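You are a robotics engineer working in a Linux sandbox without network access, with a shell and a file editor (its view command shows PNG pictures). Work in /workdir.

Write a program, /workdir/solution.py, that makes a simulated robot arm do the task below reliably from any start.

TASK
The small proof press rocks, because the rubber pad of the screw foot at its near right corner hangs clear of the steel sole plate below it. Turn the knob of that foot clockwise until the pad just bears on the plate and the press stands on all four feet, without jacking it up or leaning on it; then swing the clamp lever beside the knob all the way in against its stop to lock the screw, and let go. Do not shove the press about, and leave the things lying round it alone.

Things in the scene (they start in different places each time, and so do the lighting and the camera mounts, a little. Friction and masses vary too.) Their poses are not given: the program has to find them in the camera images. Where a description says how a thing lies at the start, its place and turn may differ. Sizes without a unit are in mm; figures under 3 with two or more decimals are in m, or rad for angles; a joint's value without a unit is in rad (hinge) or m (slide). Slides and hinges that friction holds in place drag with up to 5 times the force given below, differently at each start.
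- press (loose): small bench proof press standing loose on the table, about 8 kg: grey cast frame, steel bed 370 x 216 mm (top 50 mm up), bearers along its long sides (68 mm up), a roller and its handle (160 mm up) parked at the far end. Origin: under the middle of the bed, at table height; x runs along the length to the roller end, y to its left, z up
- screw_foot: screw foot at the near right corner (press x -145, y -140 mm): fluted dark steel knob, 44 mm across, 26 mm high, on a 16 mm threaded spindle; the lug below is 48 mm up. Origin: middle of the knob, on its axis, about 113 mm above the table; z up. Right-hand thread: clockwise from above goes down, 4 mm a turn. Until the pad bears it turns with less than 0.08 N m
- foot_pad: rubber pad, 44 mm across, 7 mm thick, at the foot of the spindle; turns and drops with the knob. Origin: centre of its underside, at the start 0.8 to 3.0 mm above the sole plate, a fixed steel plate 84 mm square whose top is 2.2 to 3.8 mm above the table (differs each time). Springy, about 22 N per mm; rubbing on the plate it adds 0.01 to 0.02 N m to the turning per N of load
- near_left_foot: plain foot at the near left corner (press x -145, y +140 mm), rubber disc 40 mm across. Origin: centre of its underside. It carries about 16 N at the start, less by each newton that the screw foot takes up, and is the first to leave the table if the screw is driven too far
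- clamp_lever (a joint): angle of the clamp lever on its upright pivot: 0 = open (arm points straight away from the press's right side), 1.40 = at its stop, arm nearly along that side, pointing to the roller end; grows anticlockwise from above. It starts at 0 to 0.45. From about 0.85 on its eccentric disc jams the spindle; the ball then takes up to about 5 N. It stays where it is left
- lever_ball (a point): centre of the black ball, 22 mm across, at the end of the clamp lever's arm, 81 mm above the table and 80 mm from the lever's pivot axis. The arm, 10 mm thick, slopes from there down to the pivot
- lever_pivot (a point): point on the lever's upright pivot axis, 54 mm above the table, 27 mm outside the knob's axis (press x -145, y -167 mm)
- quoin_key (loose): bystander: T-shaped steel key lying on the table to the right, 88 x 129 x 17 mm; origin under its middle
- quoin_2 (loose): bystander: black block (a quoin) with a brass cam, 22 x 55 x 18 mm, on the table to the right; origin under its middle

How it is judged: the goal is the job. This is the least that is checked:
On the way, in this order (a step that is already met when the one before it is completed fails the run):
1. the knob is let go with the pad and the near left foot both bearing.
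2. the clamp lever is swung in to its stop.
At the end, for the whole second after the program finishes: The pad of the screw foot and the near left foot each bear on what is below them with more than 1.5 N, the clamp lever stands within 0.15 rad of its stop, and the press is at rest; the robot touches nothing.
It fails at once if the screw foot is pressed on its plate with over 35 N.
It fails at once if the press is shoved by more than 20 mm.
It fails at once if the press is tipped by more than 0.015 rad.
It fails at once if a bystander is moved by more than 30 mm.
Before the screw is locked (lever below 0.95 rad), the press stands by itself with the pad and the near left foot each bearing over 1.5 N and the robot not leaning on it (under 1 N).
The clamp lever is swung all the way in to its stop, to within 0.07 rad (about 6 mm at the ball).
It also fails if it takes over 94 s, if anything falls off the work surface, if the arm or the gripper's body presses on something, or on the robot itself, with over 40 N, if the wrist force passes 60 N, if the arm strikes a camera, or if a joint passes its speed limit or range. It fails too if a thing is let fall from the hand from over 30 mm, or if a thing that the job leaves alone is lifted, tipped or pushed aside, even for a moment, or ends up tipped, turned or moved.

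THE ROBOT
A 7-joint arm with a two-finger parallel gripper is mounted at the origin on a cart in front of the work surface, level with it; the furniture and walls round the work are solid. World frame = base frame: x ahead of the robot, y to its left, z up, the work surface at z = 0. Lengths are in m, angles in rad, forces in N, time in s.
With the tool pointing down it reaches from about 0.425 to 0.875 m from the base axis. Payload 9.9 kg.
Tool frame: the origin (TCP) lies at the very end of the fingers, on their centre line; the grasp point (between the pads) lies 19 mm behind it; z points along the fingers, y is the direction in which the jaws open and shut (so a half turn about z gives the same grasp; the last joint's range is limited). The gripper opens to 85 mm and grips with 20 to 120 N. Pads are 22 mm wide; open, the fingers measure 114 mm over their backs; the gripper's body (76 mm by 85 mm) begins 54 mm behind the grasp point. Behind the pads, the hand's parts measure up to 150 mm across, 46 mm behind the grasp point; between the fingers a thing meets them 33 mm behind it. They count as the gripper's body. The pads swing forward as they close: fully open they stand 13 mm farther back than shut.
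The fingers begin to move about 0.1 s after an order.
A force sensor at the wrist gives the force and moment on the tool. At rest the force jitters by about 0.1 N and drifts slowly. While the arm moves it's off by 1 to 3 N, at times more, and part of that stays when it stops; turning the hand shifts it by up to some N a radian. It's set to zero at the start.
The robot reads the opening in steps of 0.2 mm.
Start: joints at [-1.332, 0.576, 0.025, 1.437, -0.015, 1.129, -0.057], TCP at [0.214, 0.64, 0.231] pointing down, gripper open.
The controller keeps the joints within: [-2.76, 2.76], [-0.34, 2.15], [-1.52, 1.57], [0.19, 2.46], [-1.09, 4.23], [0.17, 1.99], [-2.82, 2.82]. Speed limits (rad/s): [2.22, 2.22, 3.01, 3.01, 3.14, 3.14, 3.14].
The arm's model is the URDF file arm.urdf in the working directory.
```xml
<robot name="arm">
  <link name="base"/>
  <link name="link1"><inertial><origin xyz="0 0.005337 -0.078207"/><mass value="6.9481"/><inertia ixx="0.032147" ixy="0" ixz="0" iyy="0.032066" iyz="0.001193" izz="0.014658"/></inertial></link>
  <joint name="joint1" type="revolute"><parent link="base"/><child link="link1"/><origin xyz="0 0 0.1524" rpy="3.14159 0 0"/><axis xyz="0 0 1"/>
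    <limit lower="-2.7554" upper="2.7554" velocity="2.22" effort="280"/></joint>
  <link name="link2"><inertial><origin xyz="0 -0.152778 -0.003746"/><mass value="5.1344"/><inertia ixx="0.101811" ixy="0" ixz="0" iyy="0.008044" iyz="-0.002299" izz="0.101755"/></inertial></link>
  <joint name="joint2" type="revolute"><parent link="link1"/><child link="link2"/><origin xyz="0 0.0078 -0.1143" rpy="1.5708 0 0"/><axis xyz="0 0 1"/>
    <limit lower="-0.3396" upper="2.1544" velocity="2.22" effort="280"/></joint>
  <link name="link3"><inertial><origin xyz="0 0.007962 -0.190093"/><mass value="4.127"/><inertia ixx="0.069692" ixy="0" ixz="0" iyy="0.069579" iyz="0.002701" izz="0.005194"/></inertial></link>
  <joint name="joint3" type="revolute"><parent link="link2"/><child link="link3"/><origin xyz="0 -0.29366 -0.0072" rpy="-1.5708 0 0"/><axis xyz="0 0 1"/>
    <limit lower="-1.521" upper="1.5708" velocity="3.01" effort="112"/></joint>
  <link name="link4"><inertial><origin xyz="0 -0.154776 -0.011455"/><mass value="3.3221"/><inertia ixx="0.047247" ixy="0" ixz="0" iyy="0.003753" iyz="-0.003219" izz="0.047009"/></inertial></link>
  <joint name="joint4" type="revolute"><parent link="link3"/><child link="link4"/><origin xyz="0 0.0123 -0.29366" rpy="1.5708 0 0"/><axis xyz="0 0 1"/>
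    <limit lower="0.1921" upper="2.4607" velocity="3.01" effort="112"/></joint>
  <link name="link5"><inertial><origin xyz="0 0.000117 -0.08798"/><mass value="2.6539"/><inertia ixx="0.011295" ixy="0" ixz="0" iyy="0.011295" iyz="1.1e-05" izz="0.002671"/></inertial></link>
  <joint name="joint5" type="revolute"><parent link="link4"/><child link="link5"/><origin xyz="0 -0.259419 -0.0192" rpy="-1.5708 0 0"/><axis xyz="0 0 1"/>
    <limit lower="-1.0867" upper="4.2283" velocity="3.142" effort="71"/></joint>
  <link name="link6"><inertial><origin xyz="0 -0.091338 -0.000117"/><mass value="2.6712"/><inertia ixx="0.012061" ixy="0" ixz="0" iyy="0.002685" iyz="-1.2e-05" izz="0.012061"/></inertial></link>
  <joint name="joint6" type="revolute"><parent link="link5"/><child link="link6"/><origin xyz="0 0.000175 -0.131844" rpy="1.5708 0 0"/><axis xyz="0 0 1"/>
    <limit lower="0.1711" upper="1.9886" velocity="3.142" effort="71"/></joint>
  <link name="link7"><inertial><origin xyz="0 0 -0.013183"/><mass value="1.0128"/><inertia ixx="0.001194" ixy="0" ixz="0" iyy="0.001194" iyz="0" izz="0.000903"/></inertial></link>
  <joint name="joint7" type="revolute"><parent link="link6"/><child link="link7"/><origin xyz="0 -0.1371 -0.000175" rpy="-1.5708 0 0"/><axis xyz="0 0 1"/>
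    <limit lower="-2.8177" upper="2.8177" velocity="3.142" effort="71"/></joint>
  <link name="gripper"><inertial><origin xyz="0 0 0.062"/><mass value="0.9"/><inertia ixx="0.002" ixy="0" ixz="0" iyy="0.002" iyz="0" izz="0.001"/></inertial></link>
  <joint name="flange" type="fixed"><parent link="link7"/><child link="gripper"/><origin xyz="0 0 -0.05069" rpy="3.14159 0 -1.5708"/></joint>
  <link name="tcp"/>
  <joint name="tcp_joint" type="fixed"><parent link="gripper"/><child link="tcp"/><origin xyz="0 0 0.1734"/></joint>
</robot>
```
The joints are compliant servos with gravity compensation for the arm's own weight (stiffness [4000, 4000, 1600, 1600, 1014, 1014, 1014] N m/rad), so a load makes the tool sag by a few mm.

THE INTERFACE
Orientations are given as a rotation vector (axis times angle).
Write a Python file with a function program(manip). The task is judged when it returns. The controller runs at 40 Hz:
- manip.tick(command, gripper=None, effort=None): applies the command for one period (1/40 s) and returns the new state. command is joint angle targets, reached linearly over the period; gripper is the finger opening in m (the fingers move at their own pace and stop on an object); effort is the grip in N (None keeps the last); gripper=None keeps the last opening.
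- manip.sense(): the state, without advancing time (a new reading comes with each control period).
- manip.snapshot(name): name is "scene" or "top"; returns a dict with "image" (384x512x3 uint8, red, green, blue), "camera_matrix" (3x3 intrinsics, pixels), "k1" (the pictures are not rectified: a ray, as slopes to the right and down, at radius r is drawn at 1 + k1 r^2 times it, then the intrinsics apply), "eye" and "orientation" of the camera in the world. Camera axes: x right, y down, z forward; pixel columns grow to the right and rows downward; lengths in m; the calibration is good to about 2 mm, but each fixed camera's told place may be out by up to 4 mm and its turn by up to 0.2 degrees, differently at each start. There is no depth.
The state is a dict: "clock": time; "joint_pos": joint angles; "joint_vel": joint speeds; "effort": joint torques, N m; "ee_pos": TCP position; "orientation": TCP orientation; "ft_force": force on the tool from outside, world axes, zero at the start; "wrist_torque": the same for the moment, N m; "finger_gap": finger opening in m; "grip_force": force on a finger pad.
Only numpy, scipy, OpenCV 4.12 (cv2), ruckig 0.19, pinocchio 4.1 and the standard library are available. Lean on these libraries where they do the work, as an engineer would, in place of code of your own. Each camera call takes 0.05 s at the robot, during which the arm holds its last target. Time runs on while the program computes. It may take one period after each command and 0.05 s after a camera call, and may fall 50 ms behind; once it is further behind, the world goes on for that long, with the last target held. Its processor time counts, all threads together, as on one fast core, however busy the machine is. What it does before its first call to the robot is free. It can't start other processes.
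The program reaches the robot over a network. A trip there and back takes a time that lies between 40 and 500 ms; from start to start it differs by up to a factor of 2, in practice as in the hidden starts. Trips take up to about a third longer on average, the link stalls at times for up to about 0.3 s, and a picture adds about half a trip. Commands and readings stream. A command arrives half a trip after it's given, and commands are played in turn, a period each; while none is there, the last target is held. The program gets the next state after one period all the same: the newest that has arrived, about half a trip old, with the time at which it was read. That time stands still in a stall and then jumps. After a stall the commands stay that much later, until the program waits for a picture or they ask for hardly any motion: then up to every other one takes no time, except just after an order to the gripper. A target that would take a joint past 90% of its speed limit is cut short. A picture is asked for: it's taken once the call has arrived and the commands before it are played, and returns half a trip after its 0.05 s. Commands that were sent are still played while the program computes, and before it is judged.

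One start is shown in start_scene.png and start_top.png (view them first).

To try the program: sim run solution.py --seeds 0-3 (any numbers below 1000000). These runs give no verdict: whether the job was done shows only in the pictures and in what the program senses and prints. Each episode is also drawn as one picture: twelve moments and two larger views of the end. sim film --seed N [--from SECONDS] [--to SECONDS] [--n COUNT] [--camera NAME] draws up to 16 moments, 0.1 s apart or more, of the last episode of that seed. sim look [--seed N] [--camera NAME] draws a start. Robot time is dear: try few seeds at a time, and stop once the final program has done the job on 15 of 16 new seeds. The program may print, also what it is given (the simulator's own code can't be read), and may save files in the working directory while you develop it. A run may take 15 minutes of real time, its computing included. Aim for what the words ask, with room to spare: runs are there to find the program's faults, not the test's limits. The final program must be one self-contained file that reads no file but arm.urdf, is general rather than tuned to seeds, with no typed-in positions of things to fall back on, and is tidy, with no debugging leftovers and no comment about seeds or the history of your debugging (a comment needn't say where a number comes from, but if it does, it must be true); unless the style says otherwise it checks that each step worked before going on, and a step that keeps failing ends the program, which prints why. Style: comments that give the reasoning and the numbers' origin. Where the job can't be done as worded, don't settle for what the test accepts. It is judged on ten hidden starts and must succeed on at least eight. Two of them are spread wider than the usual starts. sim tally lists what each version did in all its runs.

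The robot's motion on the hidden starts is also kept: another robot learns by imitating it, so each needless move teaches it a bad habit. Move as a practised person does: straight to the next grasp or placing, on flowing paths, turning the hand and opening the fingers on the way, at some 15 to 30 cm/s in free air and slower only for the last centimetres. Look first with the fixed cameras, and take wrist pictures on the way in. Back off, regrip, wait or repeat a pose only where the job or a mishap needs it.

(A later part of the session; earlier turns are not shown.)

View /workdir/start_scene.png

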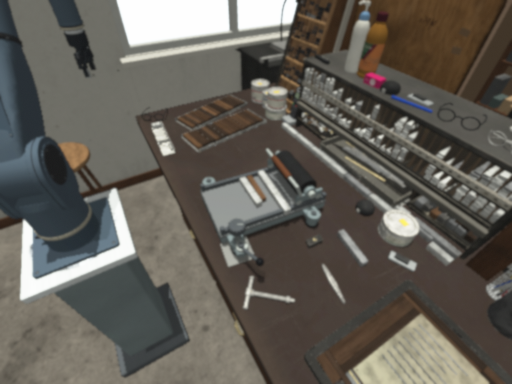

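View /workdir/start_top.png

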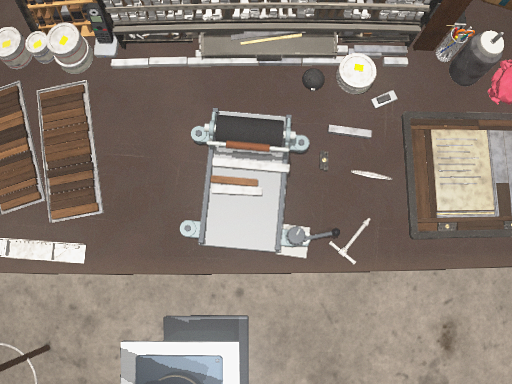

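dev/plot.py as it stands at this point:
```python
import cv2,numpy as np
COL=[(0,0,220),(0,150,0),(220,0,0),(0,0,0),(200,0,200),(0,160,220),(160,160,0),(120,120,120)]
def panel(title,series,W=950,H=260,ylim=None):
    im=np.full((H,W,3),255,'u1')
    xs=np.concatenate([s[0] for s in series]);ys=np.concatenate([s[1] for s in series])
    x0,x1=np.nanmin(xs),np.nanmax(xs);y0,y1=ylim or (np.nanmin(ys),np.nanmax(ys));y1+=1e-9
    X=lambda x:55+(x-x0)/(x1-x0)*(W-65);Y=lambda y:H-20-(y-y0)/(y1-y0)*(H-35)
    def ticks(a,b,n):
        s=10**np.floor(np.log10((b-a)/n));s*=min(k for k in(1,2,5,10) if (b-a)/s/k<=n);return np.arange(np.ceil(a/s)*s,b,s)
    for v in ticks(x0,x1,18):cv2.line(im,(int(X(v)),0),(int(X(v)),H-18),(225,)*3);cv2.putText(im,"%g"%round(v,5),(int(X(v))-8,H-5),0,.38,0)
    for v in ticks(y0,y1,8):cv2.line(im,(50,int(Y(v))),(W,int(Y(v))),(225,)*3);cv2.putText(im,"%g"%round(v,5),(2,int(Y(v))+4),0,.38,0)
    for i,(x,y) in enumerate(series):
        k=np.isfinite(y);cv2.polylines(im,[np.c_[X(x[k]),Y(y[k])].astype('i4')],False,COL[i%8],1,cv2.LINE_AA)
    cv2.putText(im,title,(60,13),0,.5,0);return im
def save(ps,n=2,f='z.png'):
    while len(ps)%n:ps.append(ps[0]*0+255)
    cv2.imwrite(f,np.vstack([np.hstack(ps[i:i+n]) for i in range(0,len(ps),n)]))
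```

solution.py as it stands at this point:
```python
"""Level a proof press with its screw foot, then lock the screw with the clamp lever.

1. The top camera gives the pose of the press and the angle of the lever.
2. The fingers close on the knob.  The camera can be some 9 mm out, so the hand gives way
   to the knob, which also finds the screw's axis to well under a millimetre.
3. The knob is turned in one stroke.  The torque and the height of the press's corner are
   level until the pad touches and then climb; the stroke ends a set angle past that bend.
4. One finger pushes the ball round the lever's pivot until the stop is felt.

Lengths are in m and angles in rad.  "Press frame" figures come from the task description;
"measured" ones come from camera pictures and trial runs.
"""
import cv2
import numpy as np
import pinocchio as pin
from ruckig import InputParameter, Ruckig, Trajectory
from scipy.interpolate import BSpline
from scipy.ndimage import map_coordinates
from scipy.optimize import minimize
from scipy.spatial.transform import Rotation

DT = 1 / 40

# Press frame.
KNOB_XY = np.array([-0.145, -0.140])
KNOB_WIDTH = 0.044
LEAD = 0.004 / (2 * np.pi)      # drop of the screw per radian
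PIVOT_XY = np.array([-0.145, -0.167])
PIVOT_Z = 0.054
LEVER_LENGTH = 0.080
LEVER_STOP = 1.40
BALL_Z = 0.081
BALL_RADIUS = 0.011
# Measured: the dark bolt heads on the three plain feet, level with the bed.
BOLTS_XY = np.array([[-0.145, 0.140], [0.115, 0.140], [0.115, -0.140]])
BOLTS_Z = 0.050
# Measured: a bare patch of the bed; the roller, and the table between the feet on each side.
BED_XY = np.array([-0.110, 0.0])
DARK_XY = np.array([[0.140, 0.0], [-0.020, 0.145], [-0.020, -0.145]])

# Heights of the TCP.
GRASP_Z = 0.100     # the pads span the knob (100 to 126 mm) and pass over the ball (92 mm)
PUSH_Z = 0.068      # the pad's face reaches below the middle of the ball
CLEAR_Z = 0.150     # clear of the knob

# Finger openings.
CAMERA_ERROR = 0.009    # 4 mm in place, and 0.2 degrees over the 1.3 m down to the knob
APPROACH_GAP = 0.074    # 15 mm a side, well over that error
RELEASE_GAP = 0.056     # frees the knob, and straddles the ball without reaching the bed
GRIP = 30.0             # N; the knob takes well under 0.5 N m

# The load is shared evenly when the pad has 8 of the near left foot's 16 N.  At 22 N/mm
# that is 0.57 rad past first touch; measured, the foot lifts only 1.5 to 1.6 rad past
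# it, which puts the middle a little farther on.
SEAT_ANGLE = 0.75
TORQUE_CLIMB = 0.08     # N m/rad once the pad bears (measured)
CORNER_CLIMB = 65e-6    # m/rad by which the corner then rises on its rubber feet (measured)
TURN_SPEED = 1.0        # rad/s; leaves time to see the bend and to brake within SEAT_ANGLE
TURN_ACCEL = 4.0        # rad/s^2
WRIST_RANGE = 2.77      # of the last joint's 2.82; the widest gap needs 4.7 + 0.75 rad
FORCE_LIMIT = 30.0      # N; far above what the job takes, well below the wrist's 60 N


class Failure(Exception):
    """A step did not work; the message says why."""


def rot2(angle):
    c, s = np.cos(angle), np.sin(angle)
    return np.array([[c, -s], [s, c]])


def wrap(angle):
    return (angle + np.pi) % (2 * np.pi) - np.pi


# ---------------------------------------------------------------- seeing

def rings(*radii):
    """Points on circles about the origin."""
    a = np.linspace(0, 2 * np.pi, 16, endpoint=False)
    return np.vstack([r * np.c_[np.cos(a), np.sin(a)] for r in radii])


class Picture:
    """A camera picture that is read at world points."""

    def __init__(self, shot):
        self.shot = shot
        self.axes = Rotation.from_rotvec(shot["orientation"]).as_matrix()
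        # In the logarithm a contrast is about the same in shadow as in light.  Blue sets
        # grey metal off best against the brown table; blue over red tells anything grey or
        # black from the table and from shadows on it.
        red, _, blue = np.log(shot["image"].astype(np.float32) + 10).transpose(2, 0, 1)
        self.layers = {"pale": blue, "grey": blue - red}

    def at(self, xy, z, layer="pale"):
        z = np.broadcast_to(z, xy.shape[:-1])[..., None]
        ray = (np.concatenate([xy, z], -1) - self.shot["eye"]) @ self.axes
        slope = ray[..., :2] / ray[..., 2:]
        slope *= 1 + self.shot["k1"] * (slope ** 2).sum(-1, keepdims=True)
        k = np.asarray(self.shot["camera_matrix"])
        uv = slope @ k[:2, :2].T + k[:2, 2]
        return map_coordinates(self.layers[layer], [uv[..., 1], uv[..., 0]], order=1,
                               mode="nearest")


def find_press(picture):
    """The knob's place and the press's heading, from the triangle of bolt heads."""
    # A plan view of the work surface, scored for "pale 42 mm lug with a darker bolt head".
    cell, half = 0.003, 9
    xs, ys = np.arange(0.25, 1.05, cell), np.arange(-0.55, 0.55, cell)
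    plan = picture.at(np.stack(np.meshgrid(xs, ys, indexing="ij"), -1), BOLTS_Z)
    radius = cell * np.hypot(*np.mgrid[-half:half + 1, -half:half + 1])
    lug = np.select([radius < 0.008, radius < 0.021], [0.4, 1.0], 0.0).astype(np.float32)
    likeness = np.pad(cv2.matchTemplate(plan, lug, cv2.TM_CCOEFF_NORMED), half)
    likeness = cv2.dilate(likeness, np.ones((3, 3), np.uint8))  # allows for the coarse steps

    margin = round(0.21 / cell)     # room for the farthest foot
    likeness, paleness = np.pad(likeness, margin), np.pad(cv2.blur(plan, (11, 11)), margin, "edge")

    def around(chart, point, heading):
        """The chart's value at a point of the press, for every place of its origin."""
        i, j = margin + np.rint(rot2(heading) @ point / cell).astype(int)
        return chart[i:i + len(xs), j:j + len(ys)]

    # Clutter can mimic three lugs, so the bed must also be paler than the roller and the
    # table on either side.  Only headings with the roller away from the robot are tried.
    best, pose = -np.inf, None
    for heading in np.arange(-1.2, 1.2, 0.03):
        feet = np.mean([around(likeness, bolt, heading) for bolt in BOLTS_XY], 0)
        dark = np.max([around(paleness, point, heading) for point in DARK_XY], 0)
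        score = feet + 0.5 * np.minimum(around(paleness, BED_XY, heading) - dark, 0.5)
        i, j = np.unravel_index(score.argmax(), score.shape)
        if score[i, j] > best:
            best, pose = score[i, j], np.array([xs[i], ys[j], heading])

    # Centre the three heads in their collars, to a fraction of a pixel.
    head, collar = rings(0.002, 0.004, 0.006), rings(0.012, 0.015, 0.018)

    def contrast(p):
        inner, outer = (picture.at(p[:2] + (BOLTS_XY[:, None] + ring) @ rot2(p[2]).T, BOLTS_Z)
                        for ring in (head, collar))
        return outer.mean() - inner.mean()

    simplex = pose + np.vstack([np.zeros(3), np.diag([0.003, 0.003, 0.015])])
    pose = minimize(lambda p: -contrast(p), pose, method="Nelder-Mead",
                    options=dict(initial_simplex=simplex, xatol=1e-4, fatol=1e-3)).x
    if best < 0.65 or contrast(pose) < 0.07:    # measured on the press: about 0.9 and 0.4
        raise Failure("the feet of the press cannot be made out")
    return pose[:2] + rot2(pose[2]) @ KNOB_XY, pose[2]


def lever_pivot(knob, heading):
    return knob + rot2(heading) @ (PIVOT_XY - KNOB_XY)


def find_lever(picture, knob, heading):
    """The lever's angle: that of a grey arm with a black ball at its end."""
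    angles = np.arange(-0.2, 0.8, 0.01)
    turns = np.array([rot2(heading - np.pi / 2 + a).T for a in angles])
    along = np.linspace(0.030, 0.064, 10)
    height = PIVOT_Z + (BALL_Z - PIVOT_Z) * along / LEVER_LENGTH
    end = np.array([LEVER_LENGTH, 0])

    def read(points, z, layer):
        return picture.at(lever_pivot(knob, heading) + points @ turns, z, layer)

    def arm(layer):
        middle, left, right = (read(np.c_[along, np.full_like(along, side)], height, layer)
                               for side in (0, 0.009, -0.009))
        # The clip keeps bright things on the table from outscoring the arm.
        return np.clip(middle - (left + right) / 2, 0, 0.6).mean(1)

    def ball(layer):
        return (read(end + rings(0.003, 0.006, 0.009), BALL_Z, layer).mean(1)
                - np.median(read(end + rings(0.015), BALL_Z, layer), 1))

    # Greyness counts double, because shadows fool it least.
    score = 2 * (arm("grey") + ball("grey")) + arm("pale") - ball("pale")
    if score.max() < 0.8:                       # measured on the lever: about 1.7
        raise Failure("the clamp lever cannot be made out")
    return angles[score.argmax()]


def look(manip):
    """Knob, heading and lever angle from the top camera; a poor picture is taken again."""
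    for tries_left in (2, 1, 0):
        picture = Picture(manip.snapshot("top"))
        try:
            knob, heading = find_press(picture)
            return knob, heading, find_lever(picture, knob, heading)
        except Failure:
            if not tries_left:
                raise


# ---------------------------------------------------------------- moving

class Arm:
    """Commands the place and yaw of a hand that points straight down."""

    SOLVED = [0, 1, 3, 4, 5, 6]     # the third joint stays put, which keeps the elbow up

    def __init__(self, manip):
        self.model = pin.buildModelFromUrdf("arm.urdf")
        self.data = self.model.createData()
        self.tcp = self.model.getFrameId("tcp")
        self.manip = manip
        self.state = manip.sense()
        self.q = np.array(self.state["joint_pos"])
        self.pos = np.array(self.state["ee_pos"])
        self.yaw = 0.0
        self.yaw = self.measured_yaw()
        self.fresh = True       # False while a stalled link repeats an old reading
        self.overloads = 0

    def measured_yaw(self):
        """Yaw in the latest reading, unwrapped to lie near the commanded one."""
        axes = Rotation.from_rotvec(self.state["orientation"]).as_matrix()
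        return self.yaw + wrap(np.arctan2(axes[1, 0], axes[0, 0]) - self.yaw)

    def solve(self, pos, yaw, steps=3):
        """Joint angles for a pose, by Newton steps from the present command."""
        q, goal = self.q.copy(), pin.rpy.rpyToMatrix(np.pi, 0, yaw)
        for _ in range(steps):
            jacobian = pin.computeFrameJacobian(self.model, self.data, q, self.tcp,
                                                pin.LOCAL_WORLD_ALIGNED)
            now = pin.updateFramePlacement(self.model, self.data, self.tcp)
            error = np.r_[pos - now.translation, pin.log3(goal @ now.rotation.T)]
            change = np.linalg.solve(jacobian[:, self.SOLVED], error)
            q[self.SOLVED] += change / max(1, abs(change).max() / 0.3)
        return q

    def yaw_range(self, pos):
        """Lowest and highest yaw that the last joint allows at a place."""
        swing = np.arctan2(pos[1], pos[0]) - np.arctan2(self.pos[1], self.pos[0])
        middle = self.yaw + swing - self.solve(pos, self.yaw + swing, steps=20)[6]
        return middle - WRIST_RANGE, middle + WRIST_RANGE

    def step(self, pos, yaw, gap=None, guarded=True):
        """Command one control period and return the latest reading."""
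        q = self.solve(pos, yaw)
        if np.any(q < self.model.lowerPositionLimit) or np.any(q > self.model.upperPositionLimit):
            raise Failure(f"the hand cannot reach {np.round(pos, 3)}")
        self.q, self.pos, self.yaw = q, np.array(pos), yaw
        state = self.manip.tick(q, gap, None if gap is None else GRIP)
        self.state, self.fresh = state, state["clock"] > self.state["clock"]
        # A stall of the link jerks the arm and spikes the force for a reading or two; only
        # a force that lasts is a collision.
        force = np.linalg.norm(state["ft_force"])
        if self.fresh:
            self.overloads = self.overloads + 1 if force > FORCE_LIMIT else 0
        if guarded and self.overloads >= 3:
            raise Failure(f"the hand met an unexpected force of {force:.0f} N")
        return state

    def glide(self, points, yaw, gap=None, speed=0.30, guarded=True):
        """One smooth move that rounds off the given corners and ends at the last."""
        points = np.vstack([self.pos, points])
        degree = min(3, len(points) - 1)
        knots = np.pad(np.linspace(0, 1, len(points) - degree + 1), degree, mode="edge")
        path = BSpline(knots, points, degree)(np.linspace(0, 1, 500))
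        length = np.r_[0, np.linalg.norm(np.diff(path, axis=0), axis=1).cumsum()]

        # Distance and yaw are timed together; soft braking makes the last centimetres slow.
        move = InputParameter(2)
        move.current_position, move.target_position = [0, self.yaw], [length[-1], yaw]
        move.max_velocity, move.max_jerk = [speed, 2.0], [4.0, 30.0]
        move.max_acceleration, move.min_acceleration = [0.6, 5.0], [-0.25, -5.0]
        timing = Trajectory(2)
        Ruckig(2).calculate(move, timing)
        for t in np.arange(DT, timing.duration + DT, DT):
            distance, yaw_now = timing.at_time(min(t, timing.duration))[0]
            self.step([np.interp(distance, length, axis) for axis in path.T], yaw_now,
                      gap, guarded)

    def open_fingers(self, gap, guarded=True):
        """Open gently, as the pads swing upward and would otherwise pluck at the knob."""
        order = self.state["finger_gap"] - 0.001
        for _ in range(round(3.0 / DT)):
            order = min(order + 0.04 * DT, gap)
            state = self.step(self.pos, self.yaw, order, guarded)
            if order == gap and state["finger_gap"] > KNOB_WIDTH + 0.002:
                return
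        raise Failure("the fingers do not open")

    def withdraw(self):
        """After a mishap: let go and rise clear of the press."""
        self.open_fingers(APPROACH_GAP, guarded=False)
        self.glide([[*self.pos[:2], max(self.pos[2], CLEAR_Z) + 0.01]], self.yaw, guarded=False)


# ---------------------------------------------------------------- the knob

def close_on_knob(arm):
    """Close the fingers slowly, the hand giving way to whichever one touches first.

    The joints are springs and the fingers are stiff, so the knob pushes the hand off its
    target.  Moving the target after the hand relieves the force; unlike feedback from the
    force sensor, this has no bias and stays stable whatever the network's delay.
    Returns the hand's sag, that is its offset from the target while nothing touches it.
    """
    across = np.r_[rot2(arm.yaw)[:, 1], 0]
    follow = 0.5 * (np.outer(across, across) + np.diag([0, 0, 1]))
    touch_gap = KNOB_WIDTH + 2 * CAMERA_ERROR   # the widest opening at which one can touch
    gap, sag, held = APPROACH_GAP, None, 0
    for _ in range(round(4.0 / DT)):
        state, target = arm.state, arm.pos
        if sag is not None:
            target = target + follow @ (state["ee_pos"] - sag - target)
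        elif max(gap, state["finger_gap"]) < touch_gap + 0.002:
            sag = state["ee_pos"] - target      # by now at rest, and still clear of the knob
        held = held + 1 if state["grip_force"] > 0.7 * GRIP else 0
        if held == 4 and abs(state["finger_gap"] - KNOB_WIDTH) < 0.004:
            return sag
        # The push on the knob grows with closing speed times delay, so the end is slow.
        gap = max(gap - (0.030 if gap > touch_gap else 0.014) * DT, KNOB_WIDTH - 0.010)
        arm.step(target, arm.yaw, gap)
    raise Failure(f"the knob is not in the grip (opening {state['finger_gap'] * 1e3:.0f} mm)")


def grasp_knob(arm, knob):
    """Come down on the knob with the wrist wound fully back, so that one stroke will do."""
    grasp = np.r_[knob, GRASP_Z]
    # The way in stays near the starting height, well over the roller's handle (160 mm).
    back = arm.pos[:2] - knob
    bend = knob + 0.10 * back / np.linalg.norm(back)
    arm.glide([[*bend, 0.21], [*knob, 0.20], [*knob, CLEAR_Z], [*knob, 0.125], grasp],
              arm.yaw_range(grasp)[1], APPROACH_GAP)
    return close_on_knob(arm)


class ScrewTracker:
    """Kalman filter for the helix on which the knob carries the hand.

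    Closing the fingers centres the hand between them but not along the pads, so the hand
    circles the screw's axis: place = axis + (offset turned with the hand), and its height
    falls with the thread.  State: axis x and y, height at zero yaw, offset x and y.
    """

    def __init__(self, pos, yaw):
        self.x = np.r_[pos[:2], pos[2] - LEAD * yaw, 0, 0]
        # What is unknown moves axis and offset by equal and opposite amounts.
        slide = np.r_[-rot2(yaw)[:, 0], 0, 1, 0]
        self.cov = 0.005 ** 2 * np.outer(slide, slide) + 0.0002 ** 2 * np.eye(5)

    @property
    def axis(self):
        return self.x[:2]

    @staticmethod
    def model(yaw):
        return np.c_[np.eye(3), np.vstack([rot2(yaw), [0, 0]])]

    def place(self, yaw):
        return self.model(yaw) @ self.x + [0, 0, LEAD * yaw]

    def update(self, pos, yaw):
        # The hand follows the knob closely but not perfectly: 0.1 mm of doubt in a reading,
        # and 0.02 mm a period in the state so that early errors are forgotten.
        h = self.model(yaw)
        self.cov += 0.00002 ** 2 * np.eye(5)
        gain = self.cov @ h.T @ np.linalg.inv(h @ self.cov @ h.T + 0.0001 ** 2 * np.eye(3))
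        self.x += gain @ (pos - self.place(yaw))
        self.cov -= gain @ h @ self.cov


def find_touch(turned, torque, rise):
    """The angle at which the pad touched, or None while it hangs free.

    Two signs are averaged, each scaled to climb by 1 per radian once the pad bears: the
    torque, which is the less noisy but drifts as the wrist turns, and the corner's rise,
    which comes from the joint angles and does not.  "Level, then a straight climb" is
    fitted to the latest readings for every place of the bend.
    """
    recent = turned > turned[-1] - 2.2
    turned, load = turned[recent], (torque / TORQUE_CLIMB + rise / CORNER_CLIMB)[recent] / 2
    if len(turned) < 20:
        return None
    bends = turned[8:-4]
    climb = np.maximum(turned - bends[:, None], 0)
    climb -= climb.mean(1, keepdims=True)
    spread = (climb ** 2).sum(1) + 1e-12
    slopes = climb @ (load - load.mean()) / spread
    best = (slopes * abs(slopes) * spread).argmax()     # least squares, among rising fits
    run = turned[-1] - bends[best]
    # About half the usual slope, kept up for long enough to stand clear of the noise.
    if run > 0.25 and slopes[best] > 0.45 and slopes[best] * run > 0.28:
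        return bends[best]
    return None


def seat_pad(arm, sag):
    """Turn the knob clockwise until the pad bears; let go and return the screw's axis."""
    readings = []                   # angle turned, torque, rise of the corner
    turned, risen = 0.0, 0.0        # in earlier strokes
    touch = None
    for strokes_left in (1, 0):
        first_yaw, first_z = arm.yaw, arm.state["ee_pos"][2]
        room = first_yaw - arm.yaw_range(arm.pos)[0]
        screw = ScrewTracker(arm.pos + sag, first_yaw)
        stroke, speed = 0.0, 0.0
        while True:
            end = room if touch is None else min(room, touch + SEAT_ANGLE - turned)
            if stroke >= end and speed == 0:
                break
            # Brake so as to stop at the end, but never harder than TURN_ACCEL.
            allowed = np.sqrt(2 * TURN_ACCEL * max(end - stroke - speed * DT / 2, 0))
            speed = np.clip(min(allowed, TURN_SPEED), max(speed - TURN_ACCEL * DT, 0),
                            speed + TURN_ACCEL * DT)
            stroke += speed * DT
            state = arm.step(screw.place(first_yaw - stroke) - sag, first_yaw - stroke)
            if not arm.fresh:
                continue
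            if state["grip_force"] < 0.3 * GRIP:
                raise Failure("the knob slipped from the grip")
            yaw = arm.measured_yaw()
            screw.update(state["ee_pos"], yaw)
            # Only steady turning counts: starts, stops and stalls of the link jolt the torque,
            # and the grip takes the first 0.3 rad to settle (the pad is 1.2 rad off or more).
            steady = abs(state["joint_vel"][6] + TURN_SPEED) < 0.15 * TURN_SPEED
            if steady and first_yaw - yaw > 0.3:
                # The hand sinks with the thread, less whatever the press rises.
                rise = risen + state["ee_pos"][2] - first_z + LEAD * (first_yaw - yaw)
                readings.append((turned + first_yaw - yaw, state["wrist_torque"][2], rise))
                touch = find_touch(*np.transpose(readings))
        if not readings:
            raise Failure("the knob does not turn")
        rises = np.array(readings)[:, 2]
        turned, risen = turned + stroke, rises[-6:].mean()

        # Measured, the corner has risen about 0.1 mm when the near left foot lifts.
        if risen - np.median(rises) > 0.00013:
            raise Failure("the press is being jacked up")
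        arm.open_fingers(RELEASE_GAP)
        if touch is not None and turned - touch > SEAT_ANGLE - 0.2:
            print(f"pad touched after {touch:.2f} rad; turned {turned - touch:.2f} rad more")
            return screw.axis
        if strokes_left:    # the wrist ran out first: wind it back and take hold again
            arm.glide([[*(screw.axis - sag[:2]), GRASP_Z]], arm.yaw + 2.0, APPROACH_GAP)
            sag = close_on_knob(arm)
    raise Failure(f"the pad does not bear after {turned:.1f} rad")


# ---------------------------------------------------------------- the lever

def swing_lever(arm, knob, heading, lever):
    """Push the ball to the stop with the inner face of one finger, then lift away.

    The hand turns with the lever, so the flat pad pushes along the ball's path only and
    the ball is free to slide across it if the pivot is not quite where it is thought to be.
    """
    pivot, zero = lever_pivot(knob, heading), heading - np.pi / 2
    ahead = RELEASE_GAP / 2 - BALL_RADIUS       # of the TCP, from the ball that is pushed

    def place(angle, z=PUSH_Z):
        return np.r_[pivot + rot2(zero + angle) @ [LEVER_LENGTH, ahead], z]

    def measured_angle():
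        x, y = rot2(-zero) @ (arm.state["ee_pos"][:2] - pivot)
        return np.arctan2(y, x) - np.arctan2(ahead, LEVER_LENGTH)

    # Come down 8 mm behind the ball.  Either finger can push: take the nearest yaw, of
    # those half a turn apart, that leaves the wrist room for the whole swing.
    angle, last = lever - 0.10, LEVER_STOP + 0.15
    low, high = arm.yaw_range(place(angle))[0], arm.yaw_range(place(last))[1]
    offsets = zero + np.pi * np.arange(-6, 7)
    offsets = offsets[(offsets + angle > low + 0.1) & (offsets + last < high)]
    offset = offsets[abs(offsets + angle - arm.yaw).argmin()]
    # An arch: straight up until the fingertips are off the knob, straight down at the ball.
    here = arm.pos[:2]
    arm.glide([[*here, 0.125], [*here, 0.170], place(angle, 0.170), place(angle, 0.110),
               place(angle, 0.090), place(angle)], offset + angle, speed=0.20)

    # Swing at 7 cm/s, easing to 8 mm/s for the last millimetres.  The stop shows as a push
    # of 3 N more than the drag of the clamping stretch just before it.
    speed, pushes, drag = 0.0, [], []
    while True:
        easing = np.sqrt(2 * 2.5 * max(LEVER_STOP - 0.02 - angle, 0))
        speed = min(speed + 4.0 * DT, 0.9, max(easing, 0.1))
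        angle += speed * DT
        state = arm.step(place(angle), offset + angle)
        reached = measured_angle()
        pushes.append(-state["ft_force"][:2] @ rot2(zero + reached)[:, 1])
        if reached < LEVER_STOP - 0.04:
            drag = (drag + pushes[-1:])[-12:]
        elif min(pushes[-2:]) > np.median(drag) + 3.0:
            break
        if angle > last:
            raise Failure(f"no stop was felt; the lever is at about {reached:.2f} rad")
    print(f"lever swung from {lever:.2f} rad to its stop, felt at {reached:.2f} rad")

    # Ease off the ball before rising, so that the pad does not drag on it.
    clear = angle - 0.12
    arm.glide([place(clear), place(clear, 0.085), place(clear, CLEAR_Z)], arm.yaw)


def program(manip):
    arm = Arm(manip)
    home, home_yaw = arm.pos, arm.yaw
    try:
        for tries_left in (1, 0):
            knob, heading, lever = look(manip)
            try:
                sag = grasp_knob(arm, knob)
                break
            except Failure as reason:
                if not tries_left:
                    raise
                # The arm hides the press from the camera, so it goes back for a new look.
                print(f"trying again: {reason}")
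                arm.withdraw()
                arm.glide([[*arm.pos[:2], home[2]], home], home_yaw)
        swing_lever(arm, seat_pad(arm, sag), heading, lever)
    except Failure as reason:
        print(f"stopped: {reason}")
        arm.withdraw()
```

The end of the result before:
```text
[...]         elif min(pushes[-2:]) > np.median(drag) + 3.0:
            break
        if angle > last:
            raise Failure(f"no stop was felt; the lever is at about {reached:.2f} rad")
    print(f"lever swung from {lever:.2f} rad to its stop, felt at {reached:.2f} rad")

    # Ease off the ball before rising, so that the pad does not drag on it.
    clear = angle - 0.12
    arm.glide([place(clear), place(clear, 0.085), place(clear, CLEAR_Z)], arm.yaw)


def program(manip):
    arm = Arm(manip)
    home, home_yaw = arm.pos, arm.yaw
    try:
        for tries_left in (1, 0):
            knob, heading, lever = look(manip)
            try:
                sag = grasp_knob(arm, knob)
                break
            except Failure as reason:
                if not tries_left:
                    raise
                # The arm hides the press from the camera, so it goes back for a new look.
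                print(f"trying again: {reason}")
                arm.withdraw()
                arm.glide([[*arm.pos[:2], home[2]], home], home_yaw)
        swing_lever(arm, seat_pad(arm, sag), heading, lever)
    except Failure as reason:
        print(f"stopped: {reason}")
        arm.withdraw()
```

```bash
cd /workdir; cat > dev/p6.py <<'E'
import sys,pickle;sys.path.insert(0,'dev')
from plot import *
ps=[]
for a in sys.argv[1:]:
    L=pickle.load(open(f'logs/{int(a):03d}.pkl','rb'))['log'];g=lambda k:np.array([l[k] for l in L]);Q=g('q');M=g('joint_pos');n=np.arange(len(Q))
    v=np.linalg.norm(np.diff(Q,axis=0,prepend=Q[:1]),axis=1)*40
    lag=np.array([np.argmin(np.linalg.norm(Q[max(0,i-30):i+1][::-1]-M[i],axis=1))/40 if v[i]>.1 else np.nan for i in n])
    ps.append(panel(a,[(n/40,lag),(n/40,g('tag')*.1)],ylim=(0,.6),W=630,H=220))
save(ps,3)
E
python3 dev/p6.py 0 1 2 4 5 6 7 8 9 10 11
```

View /workdir/z.png

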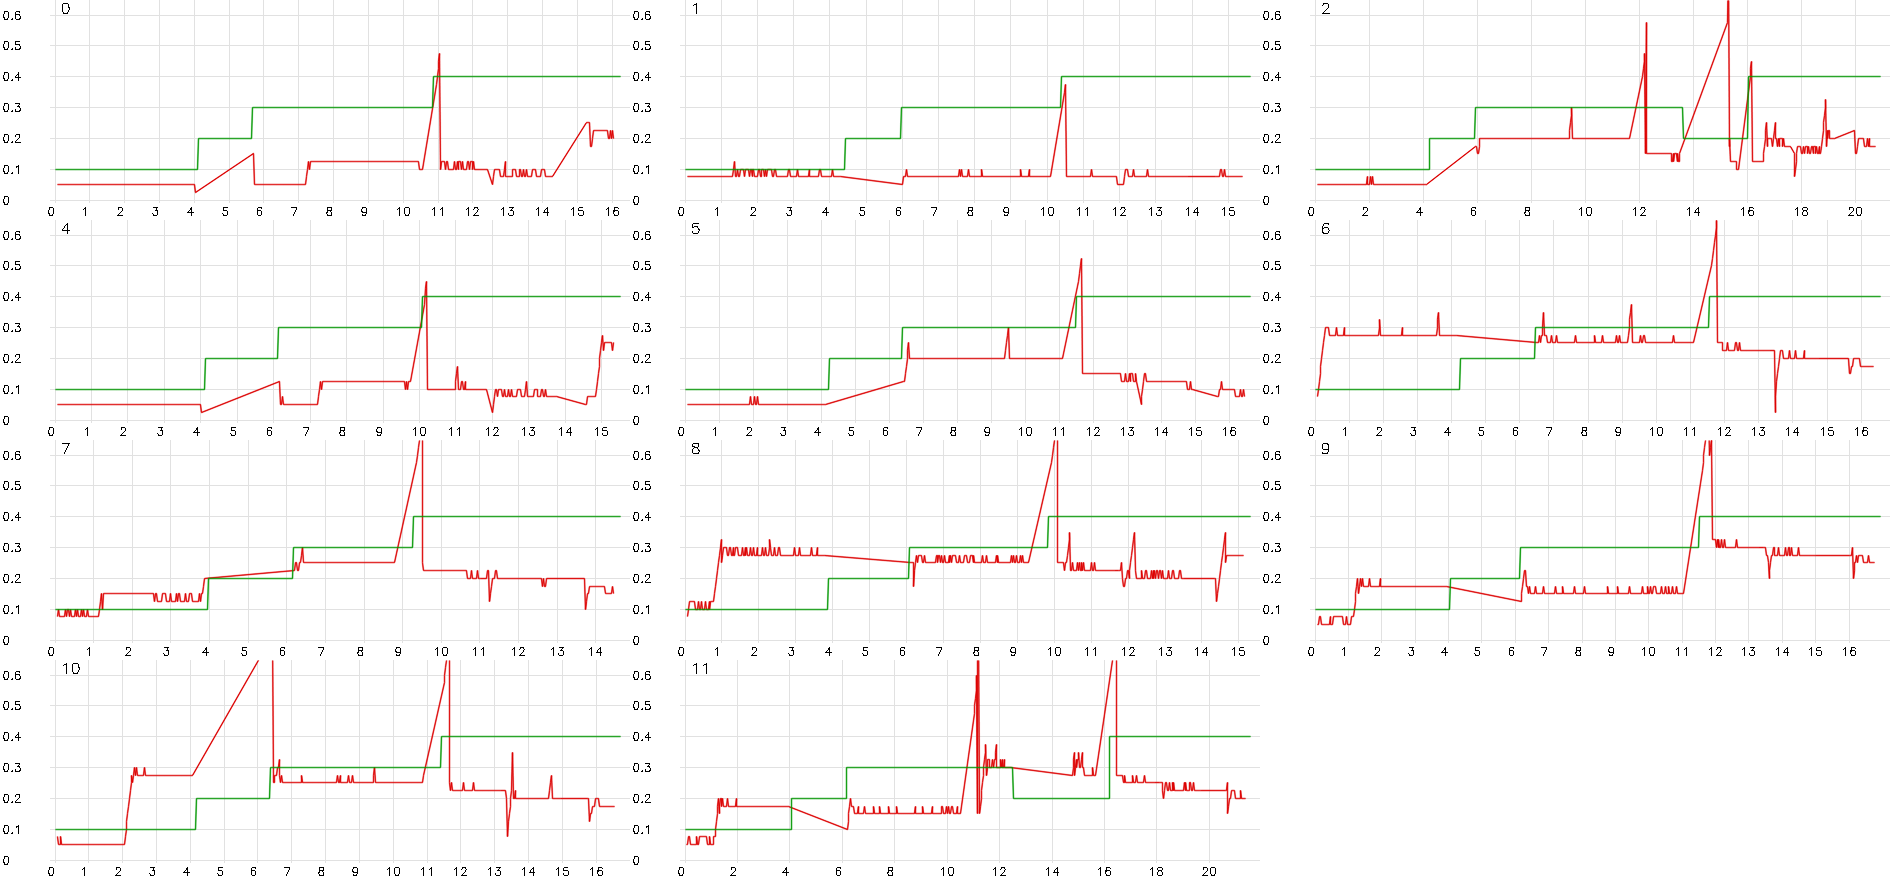

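```bash
cd /workdir; python3 - <<'E'
s=open('solution.py').read()
def rep(a,b):
    global s
    assert s.count(a)==1,a
    s=s.replace(a,b)
rep('"""Open gently, as the pads swing upward and would otherwise pluck at the knob."""','"""Open gently where the hand is, until the fingers are seen to be off the knob."""')
rep('''        rises = np.array(readings)[:, 2]
        turned, risen = turned + stroke, rises[-6:].mean()

        # Measured, the corner has risen about 0.1 mm when the near left foot lifts.
        if risen - np.median(rises) > 0.00013:
''','''        latest = np.mean(readings[-6:], 0)
        turned, risen = turned + stroke, latest[2]

        # Most readings are of free turning, so their median is the unloaded level.
        # Measured, the corner has risen about 0.1 mm when the near left foot lifts.
        _, added_torque, lift = latest - np.median(readings, 0)
        if lift > 0.00013:
''')
rep('''            print(f"pad touched after {touch:.2f} rad; turned {turned - touch:.2f} rad more")''','''            print(f"pad touched after {touch:.2f} rad and bears {turned - touch:.2f} rad on: "
                  f"torque up {added_torque:.3f} N m, corner up {lift * 1e3:.3f} mm")''')
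rep('''# Finger openings.
CAMERA_ERROR''','''# The fingers.
CAMERA_ERROR''')
rep('''    likeness, paleness = np.pad(likeness, margin), np.pad(cv2.blur(plan, (11, 11)), margin, "edge")
''','''    likeness = np.pad(likeness, margin)
    paleness = np.pad(cv2.blur(plan, (11, 11)), margin, "edge")
''')
open('solution.py','w').write(s)
E
sim run solution.py --seeds 1000-1007
```

```text
seed 1000: ran (17.44 s)
  peaks (forces smoothed over 0.04 s; joint_speed as a share of its limit): {'wrist_N': 12.75, 'joint_speed': 0.38}
  printed:
    pad touched after 3.30 rad and bears 0.79 rad on: torque up 0.036 N m, corner up 0.038 mm
    lever swung from 0.39 rad to its stop, felt at 1.41 rad
seed 1001: ran (17.72 s)
  peaks (forces smoothed over 0.04 s; joint_speed as a share of its limit): {'wrist_N': 18.61, 'joint_speed': 0.42}
  printed:
    pad touched after 2.75 rad and bears 0.75 rad on: torque up 0.051 N m, corner up 0.022 mm
    lever swung from 0.08 rad to its stop, felt at 1.41 rad
seed 1002: ran (17.31 s)
  peaks (forces smoothed over 0.04 s; joint_speed as a share of its limit): {'wrist_N': 11.12, 'joint_speed': 0.36}
  printed:
    pad touched after 3.27 rad and bears 0.77 rad on: torque up 0.048 N m, corner up 0.030 mm
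    lever swung from 0.21 rad to its stop, felt at 1.41 rad
seed 1003: ran (17.28 s)
  peaks (forces smoothed over 0.04 s; joint_speed as a share of its limit): {'wrist_N': 14.46, 'joint_speed': 0.39}
  printed:
    pad touched after 2.87 rad and bears 0.75 rad on: torque up 0.050 N m, corner up 0.039 mm
    lever swung from 0.32 rad to its stop, felt at 1.41 rad
seed 1004: ran (18.18 s)
  peaks (forces smoothed over 0.04 s; joint_speed as a share of its limit): {'wrist_N': 8.13, 'joint_speed': 0.37}
  printed:
    pad touched after 4.03 rad and bears 0.75 rad on: torque up 0.045 N m, corner up 0.034 mm
    lever swung from 0.38 rad to its stop, felt at 1.41 rad
seed 1005: ran (17.76 s)
  peaks (forces smoothed over 0.04 s; joint_speed as a share of its limit): {'wrist_N': 11.31, 'joint_speed': 0.48}
  printed:
    pad touched after 3.52 rad and bears 0.75 rad on: torque up 0.051 N m, corner up 0.027 mm
    lever swung from 0.17 rad to its stop, felt at 1.41 rad
seed 1006: ran (17.44 s)
  peaks (forces smoothed over 0.04 s; joint_speed as a share of its limit): {'wrist_N': 14.45, 'joint_speed': 0.39}
  printed:
    pad touched after 2.88 rad and bears 0.75 rad on: torque up 0.057 N m, corner up 0.036 mm
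    lever swung from 0.21 rad to its stop, felt at 1.41 rad
seed 1007: ran (17.49 s)
  peaks (forces smoothed over 0.04 s; joint_speed as a share of its limit): {'wrist_N': 9.37, 'joint_speed': 0.36}
  printed:
    pad touched after 3.19 rad and bears 0.75 rad on: torque up 0.048 N m, corner up 0.039 mm
    lever swung from 0.05 rad to its stop, felt at 1.41 rad
seed 1000 drawn, picture: /workdir/pics/film_27_1000.png
seed 1001 drawn, picture: /workdir/pics/film_27_1001.png
seed 1002 drawn, picture: /workdir/pics/film_27_1002.png
seed 1003 drawn, picture: /workdir/pics/film_27_1003.png
seed 1004 drawn, picture: /workdir/pics/film_27_1004.png
seed 1005 drawn, picture: /workdir/pics/film_27_1005.png
seed 1006 drawn, picture: /workdir/pics/film_27_1006.png
seed 1007 drawn, picture: /workdir/pics/film_27_1007.png
8 run
```

View /workdir/pics/film_27_1001.png

```bash
cd /workdir; sim run solution.py --seeds 1008-1015 | grep -v drawn; sim tally; ls pics | grep _10[01]
```

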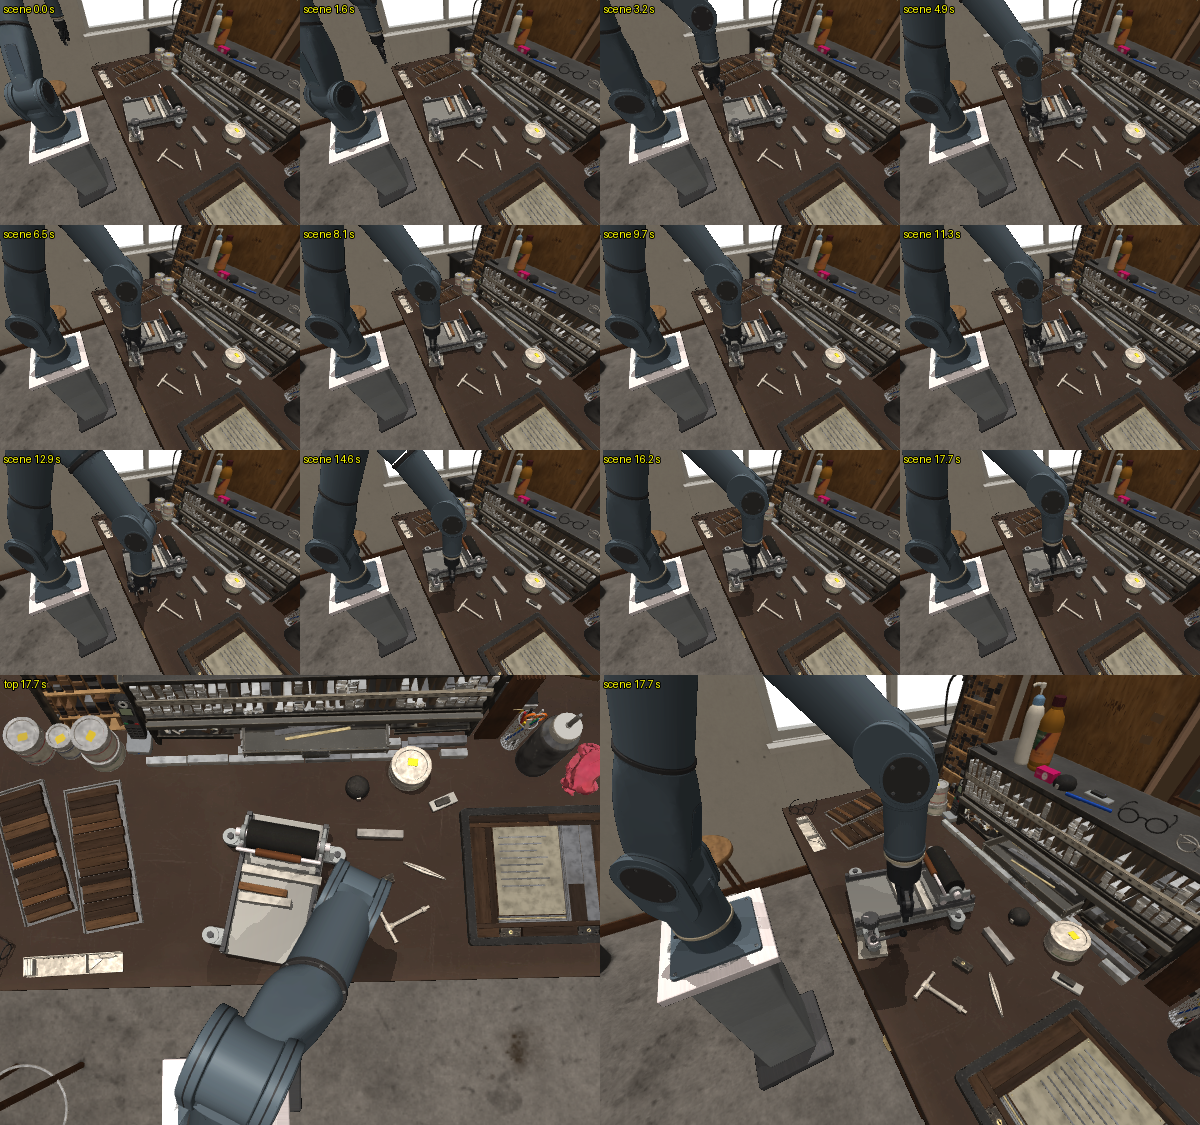

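```text
seed 1008: ran (18.4 s)
  peaks (forces smoothed over 0.04 s; joint_speed as a share of its limit): {'wrist_N': 10.88, 'joint_speed': 0.33}
  printed:
    pad touched after 3.35 rad and bears 0.75 rad on: torque up 0.037 N m, corner up 0.040 mm
    lever swung from 0.19 rad to its stop, felt at 1.41 rad
seed 1009: ran (17.82 s)
  peaks (forces smoothed over 0.04 s; joint_speed as a share of its limit): {'wrist_N': 11.45, 'joint_speed': 0.34}
  printed:
    pad touched after 3.11 rad and bears 0.78 rad on: torque up 0.035 N m, corner up 0.028 mm
    lever swung from 0.11 rad to its stop, felt at 1.41 rad
seed 1010: ran (18.12 s)
  peaks (forces smoothed over 0.04 s; joint_speed as a share of its limit): {'wrist_N': 11.02, 'joint_speed': 0.35}
  printed:
    pad touched after 3.72 rad and bears 0.75 rad on: torque up 0.088 N m, corner up 0.037 mm
    lever swung from 0.46 rad to its stop, felt at 1.41 rad
seed 1011: ran (17.05 s)
  peaks (forces smoothed over 0.04 s; joint_speed as a share of its limit): {'wrist_N': 11.9, 'joint_speed': 0.35}
  printed:
    pad touched after 2.37 rad and bears 0.83 rad on: torque up 0.044 N m, corner up 0.026 mm
    lever swung from 0.23 rad to its stop, felt at 1.41 rad
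seed 1012: ran (16.57 s)
  peaks (forces smoothed over 0.04 s; joint_speed as a share of its limit): {'wrist_N': 9.32, 'joint_speed': 0.34}
  printed:
    pad touched after 2.17 rad and bears 0.75 rad on: torque up 0.040 N m, corner up 0.039 mm
    lever swung from 0.33 rad to its stop, felt at 1.41 rad
seed 1013: ran (17.33 s)
  peaks (forces smoothed over 0.04 s; joint_speed as a share of its limit): {'wrist_N': 12.85, 'joint_speed': 0.36}
  printed:
    pad touched after 2.59 rad and bears 0.75 rad on: torque up 0.041 N m, corner up 0.036 mm
    lever swung from 0.26 rad to its stop, felt at 1.41 rad
seed 1014: ran (16.57 s)
  peaks (forces smoothed over 0.04 s; joint_speed as a share of its limit): {'wrist_N': 12.86, 'joint_speed': 0.37}
  printed:
    pad touched after 2.07 rad and bears 0.77 rad on: torque up 0.042 N m, corner up 0.041 mm
    lever swung from 0.28 rad to its stop, felt at 1.41 rad
seed 1015: ran (17.92 s)
  peaks (forces smoothed over 0.04 s; joint_speed as a share of its limit): {'wrist_N': 10.63, 'joint_speed': 0.36}
  printed:
    pad touched after 3.52 rad and bears 0.75 rad on: torque up 0.037 N m, corner up 0.043 mm
    lever swung from 0.18 rad to its stop, felt at 1.41 rad
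8 run
version 1, dev/grab.py: 6 runs, on seeds 0-5; peak wrist force 0 N, highest fall 0 mm, largest shift of a thing to be left alone 0 mm
version 2, dev/e1.py: 1 runs, on seeds 0; peak wrist force 18 N, highest fall 0 mm, largest shift of a thing to be left alone 0 mm
version 3, dev/t.py: 3 runs, on seeds 1-3; peak wrist force 16 N, highest fall 0 mm, largest shift of a thing to be left alone 0 mm
version 4, dev/t.py: 4 runs, on seeds 2-5; peak wrist force 13 N, highest fall 0 mm, largest shift of a thing to be left alone 0 mm
version 5, dev/t.py: 4 runs, on seeds 4,6-8; peak wrist force 13 N, highest fall 0 mm, largest shift of a thing to be left alone 0 mm
version 6, dev/t.py: 1 runs, on seeds 7; peak wrist force 12 N, highest fall 0 mm, largest shift of a thing to be left alone 0 mm
version 7, solution.py as it stands: 16 runs, on seeds 1000-1015; peak wrist force 19 N, highest fall 0 mm, largest shift of a thing to be left alone 0 mm
film_27_1000.png
film_27_1001.png
film_27_1002.png
film_27_1003.png
film_27_1004.png
film_27_1005.png
film_27_1006.png
film_27_1007.png
film_35_1008.png
film_35_1009.png
film_35_1010.png
film_35_1011.png
film_35_1012.png
film_35_1013.png
film_35_1014.png
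film_35_1015.png
```

```bash
cd /workdir; python3 -c "
import cv2,glob,numpy as np
T=[cv2.resize(cv2.imread(f)[850:1000,820:1020],None,fx=2.4,fy=2.4,interpolation=cv2.INTER_CUBIC) for f in sorted(glob.glob('pics/film_*_10[01]?.png'))]
cv2.imwrite('z5.png',cv2.convertScaleAbs(np.vstack([np.hstack(T[i:i+4]) for i in range(0,16,4)]),alpha=1.6))"
```

View /workdir/z5.png

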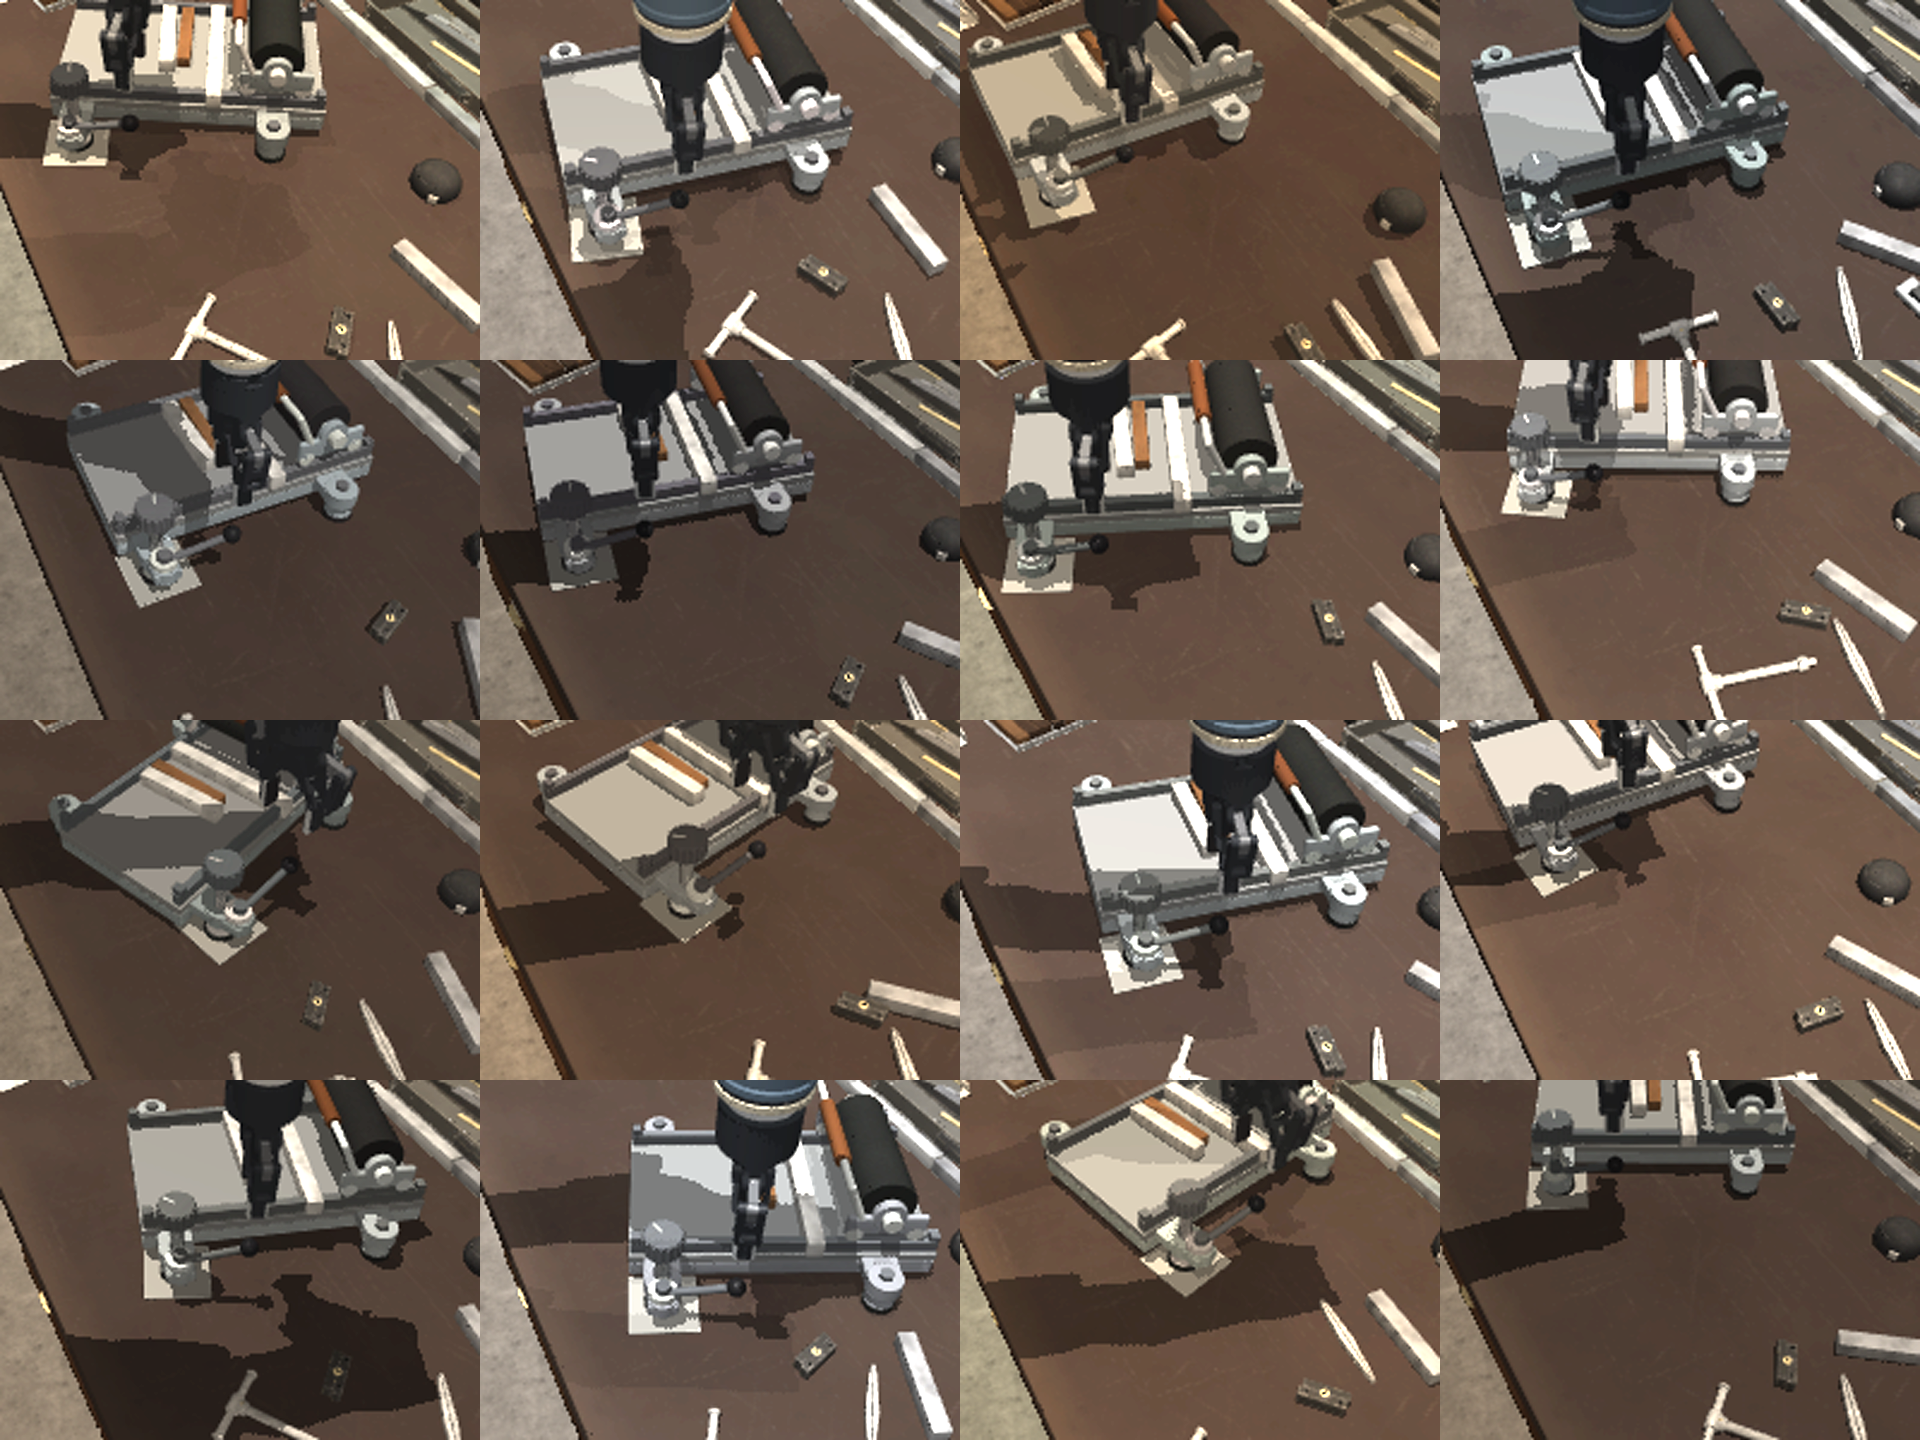

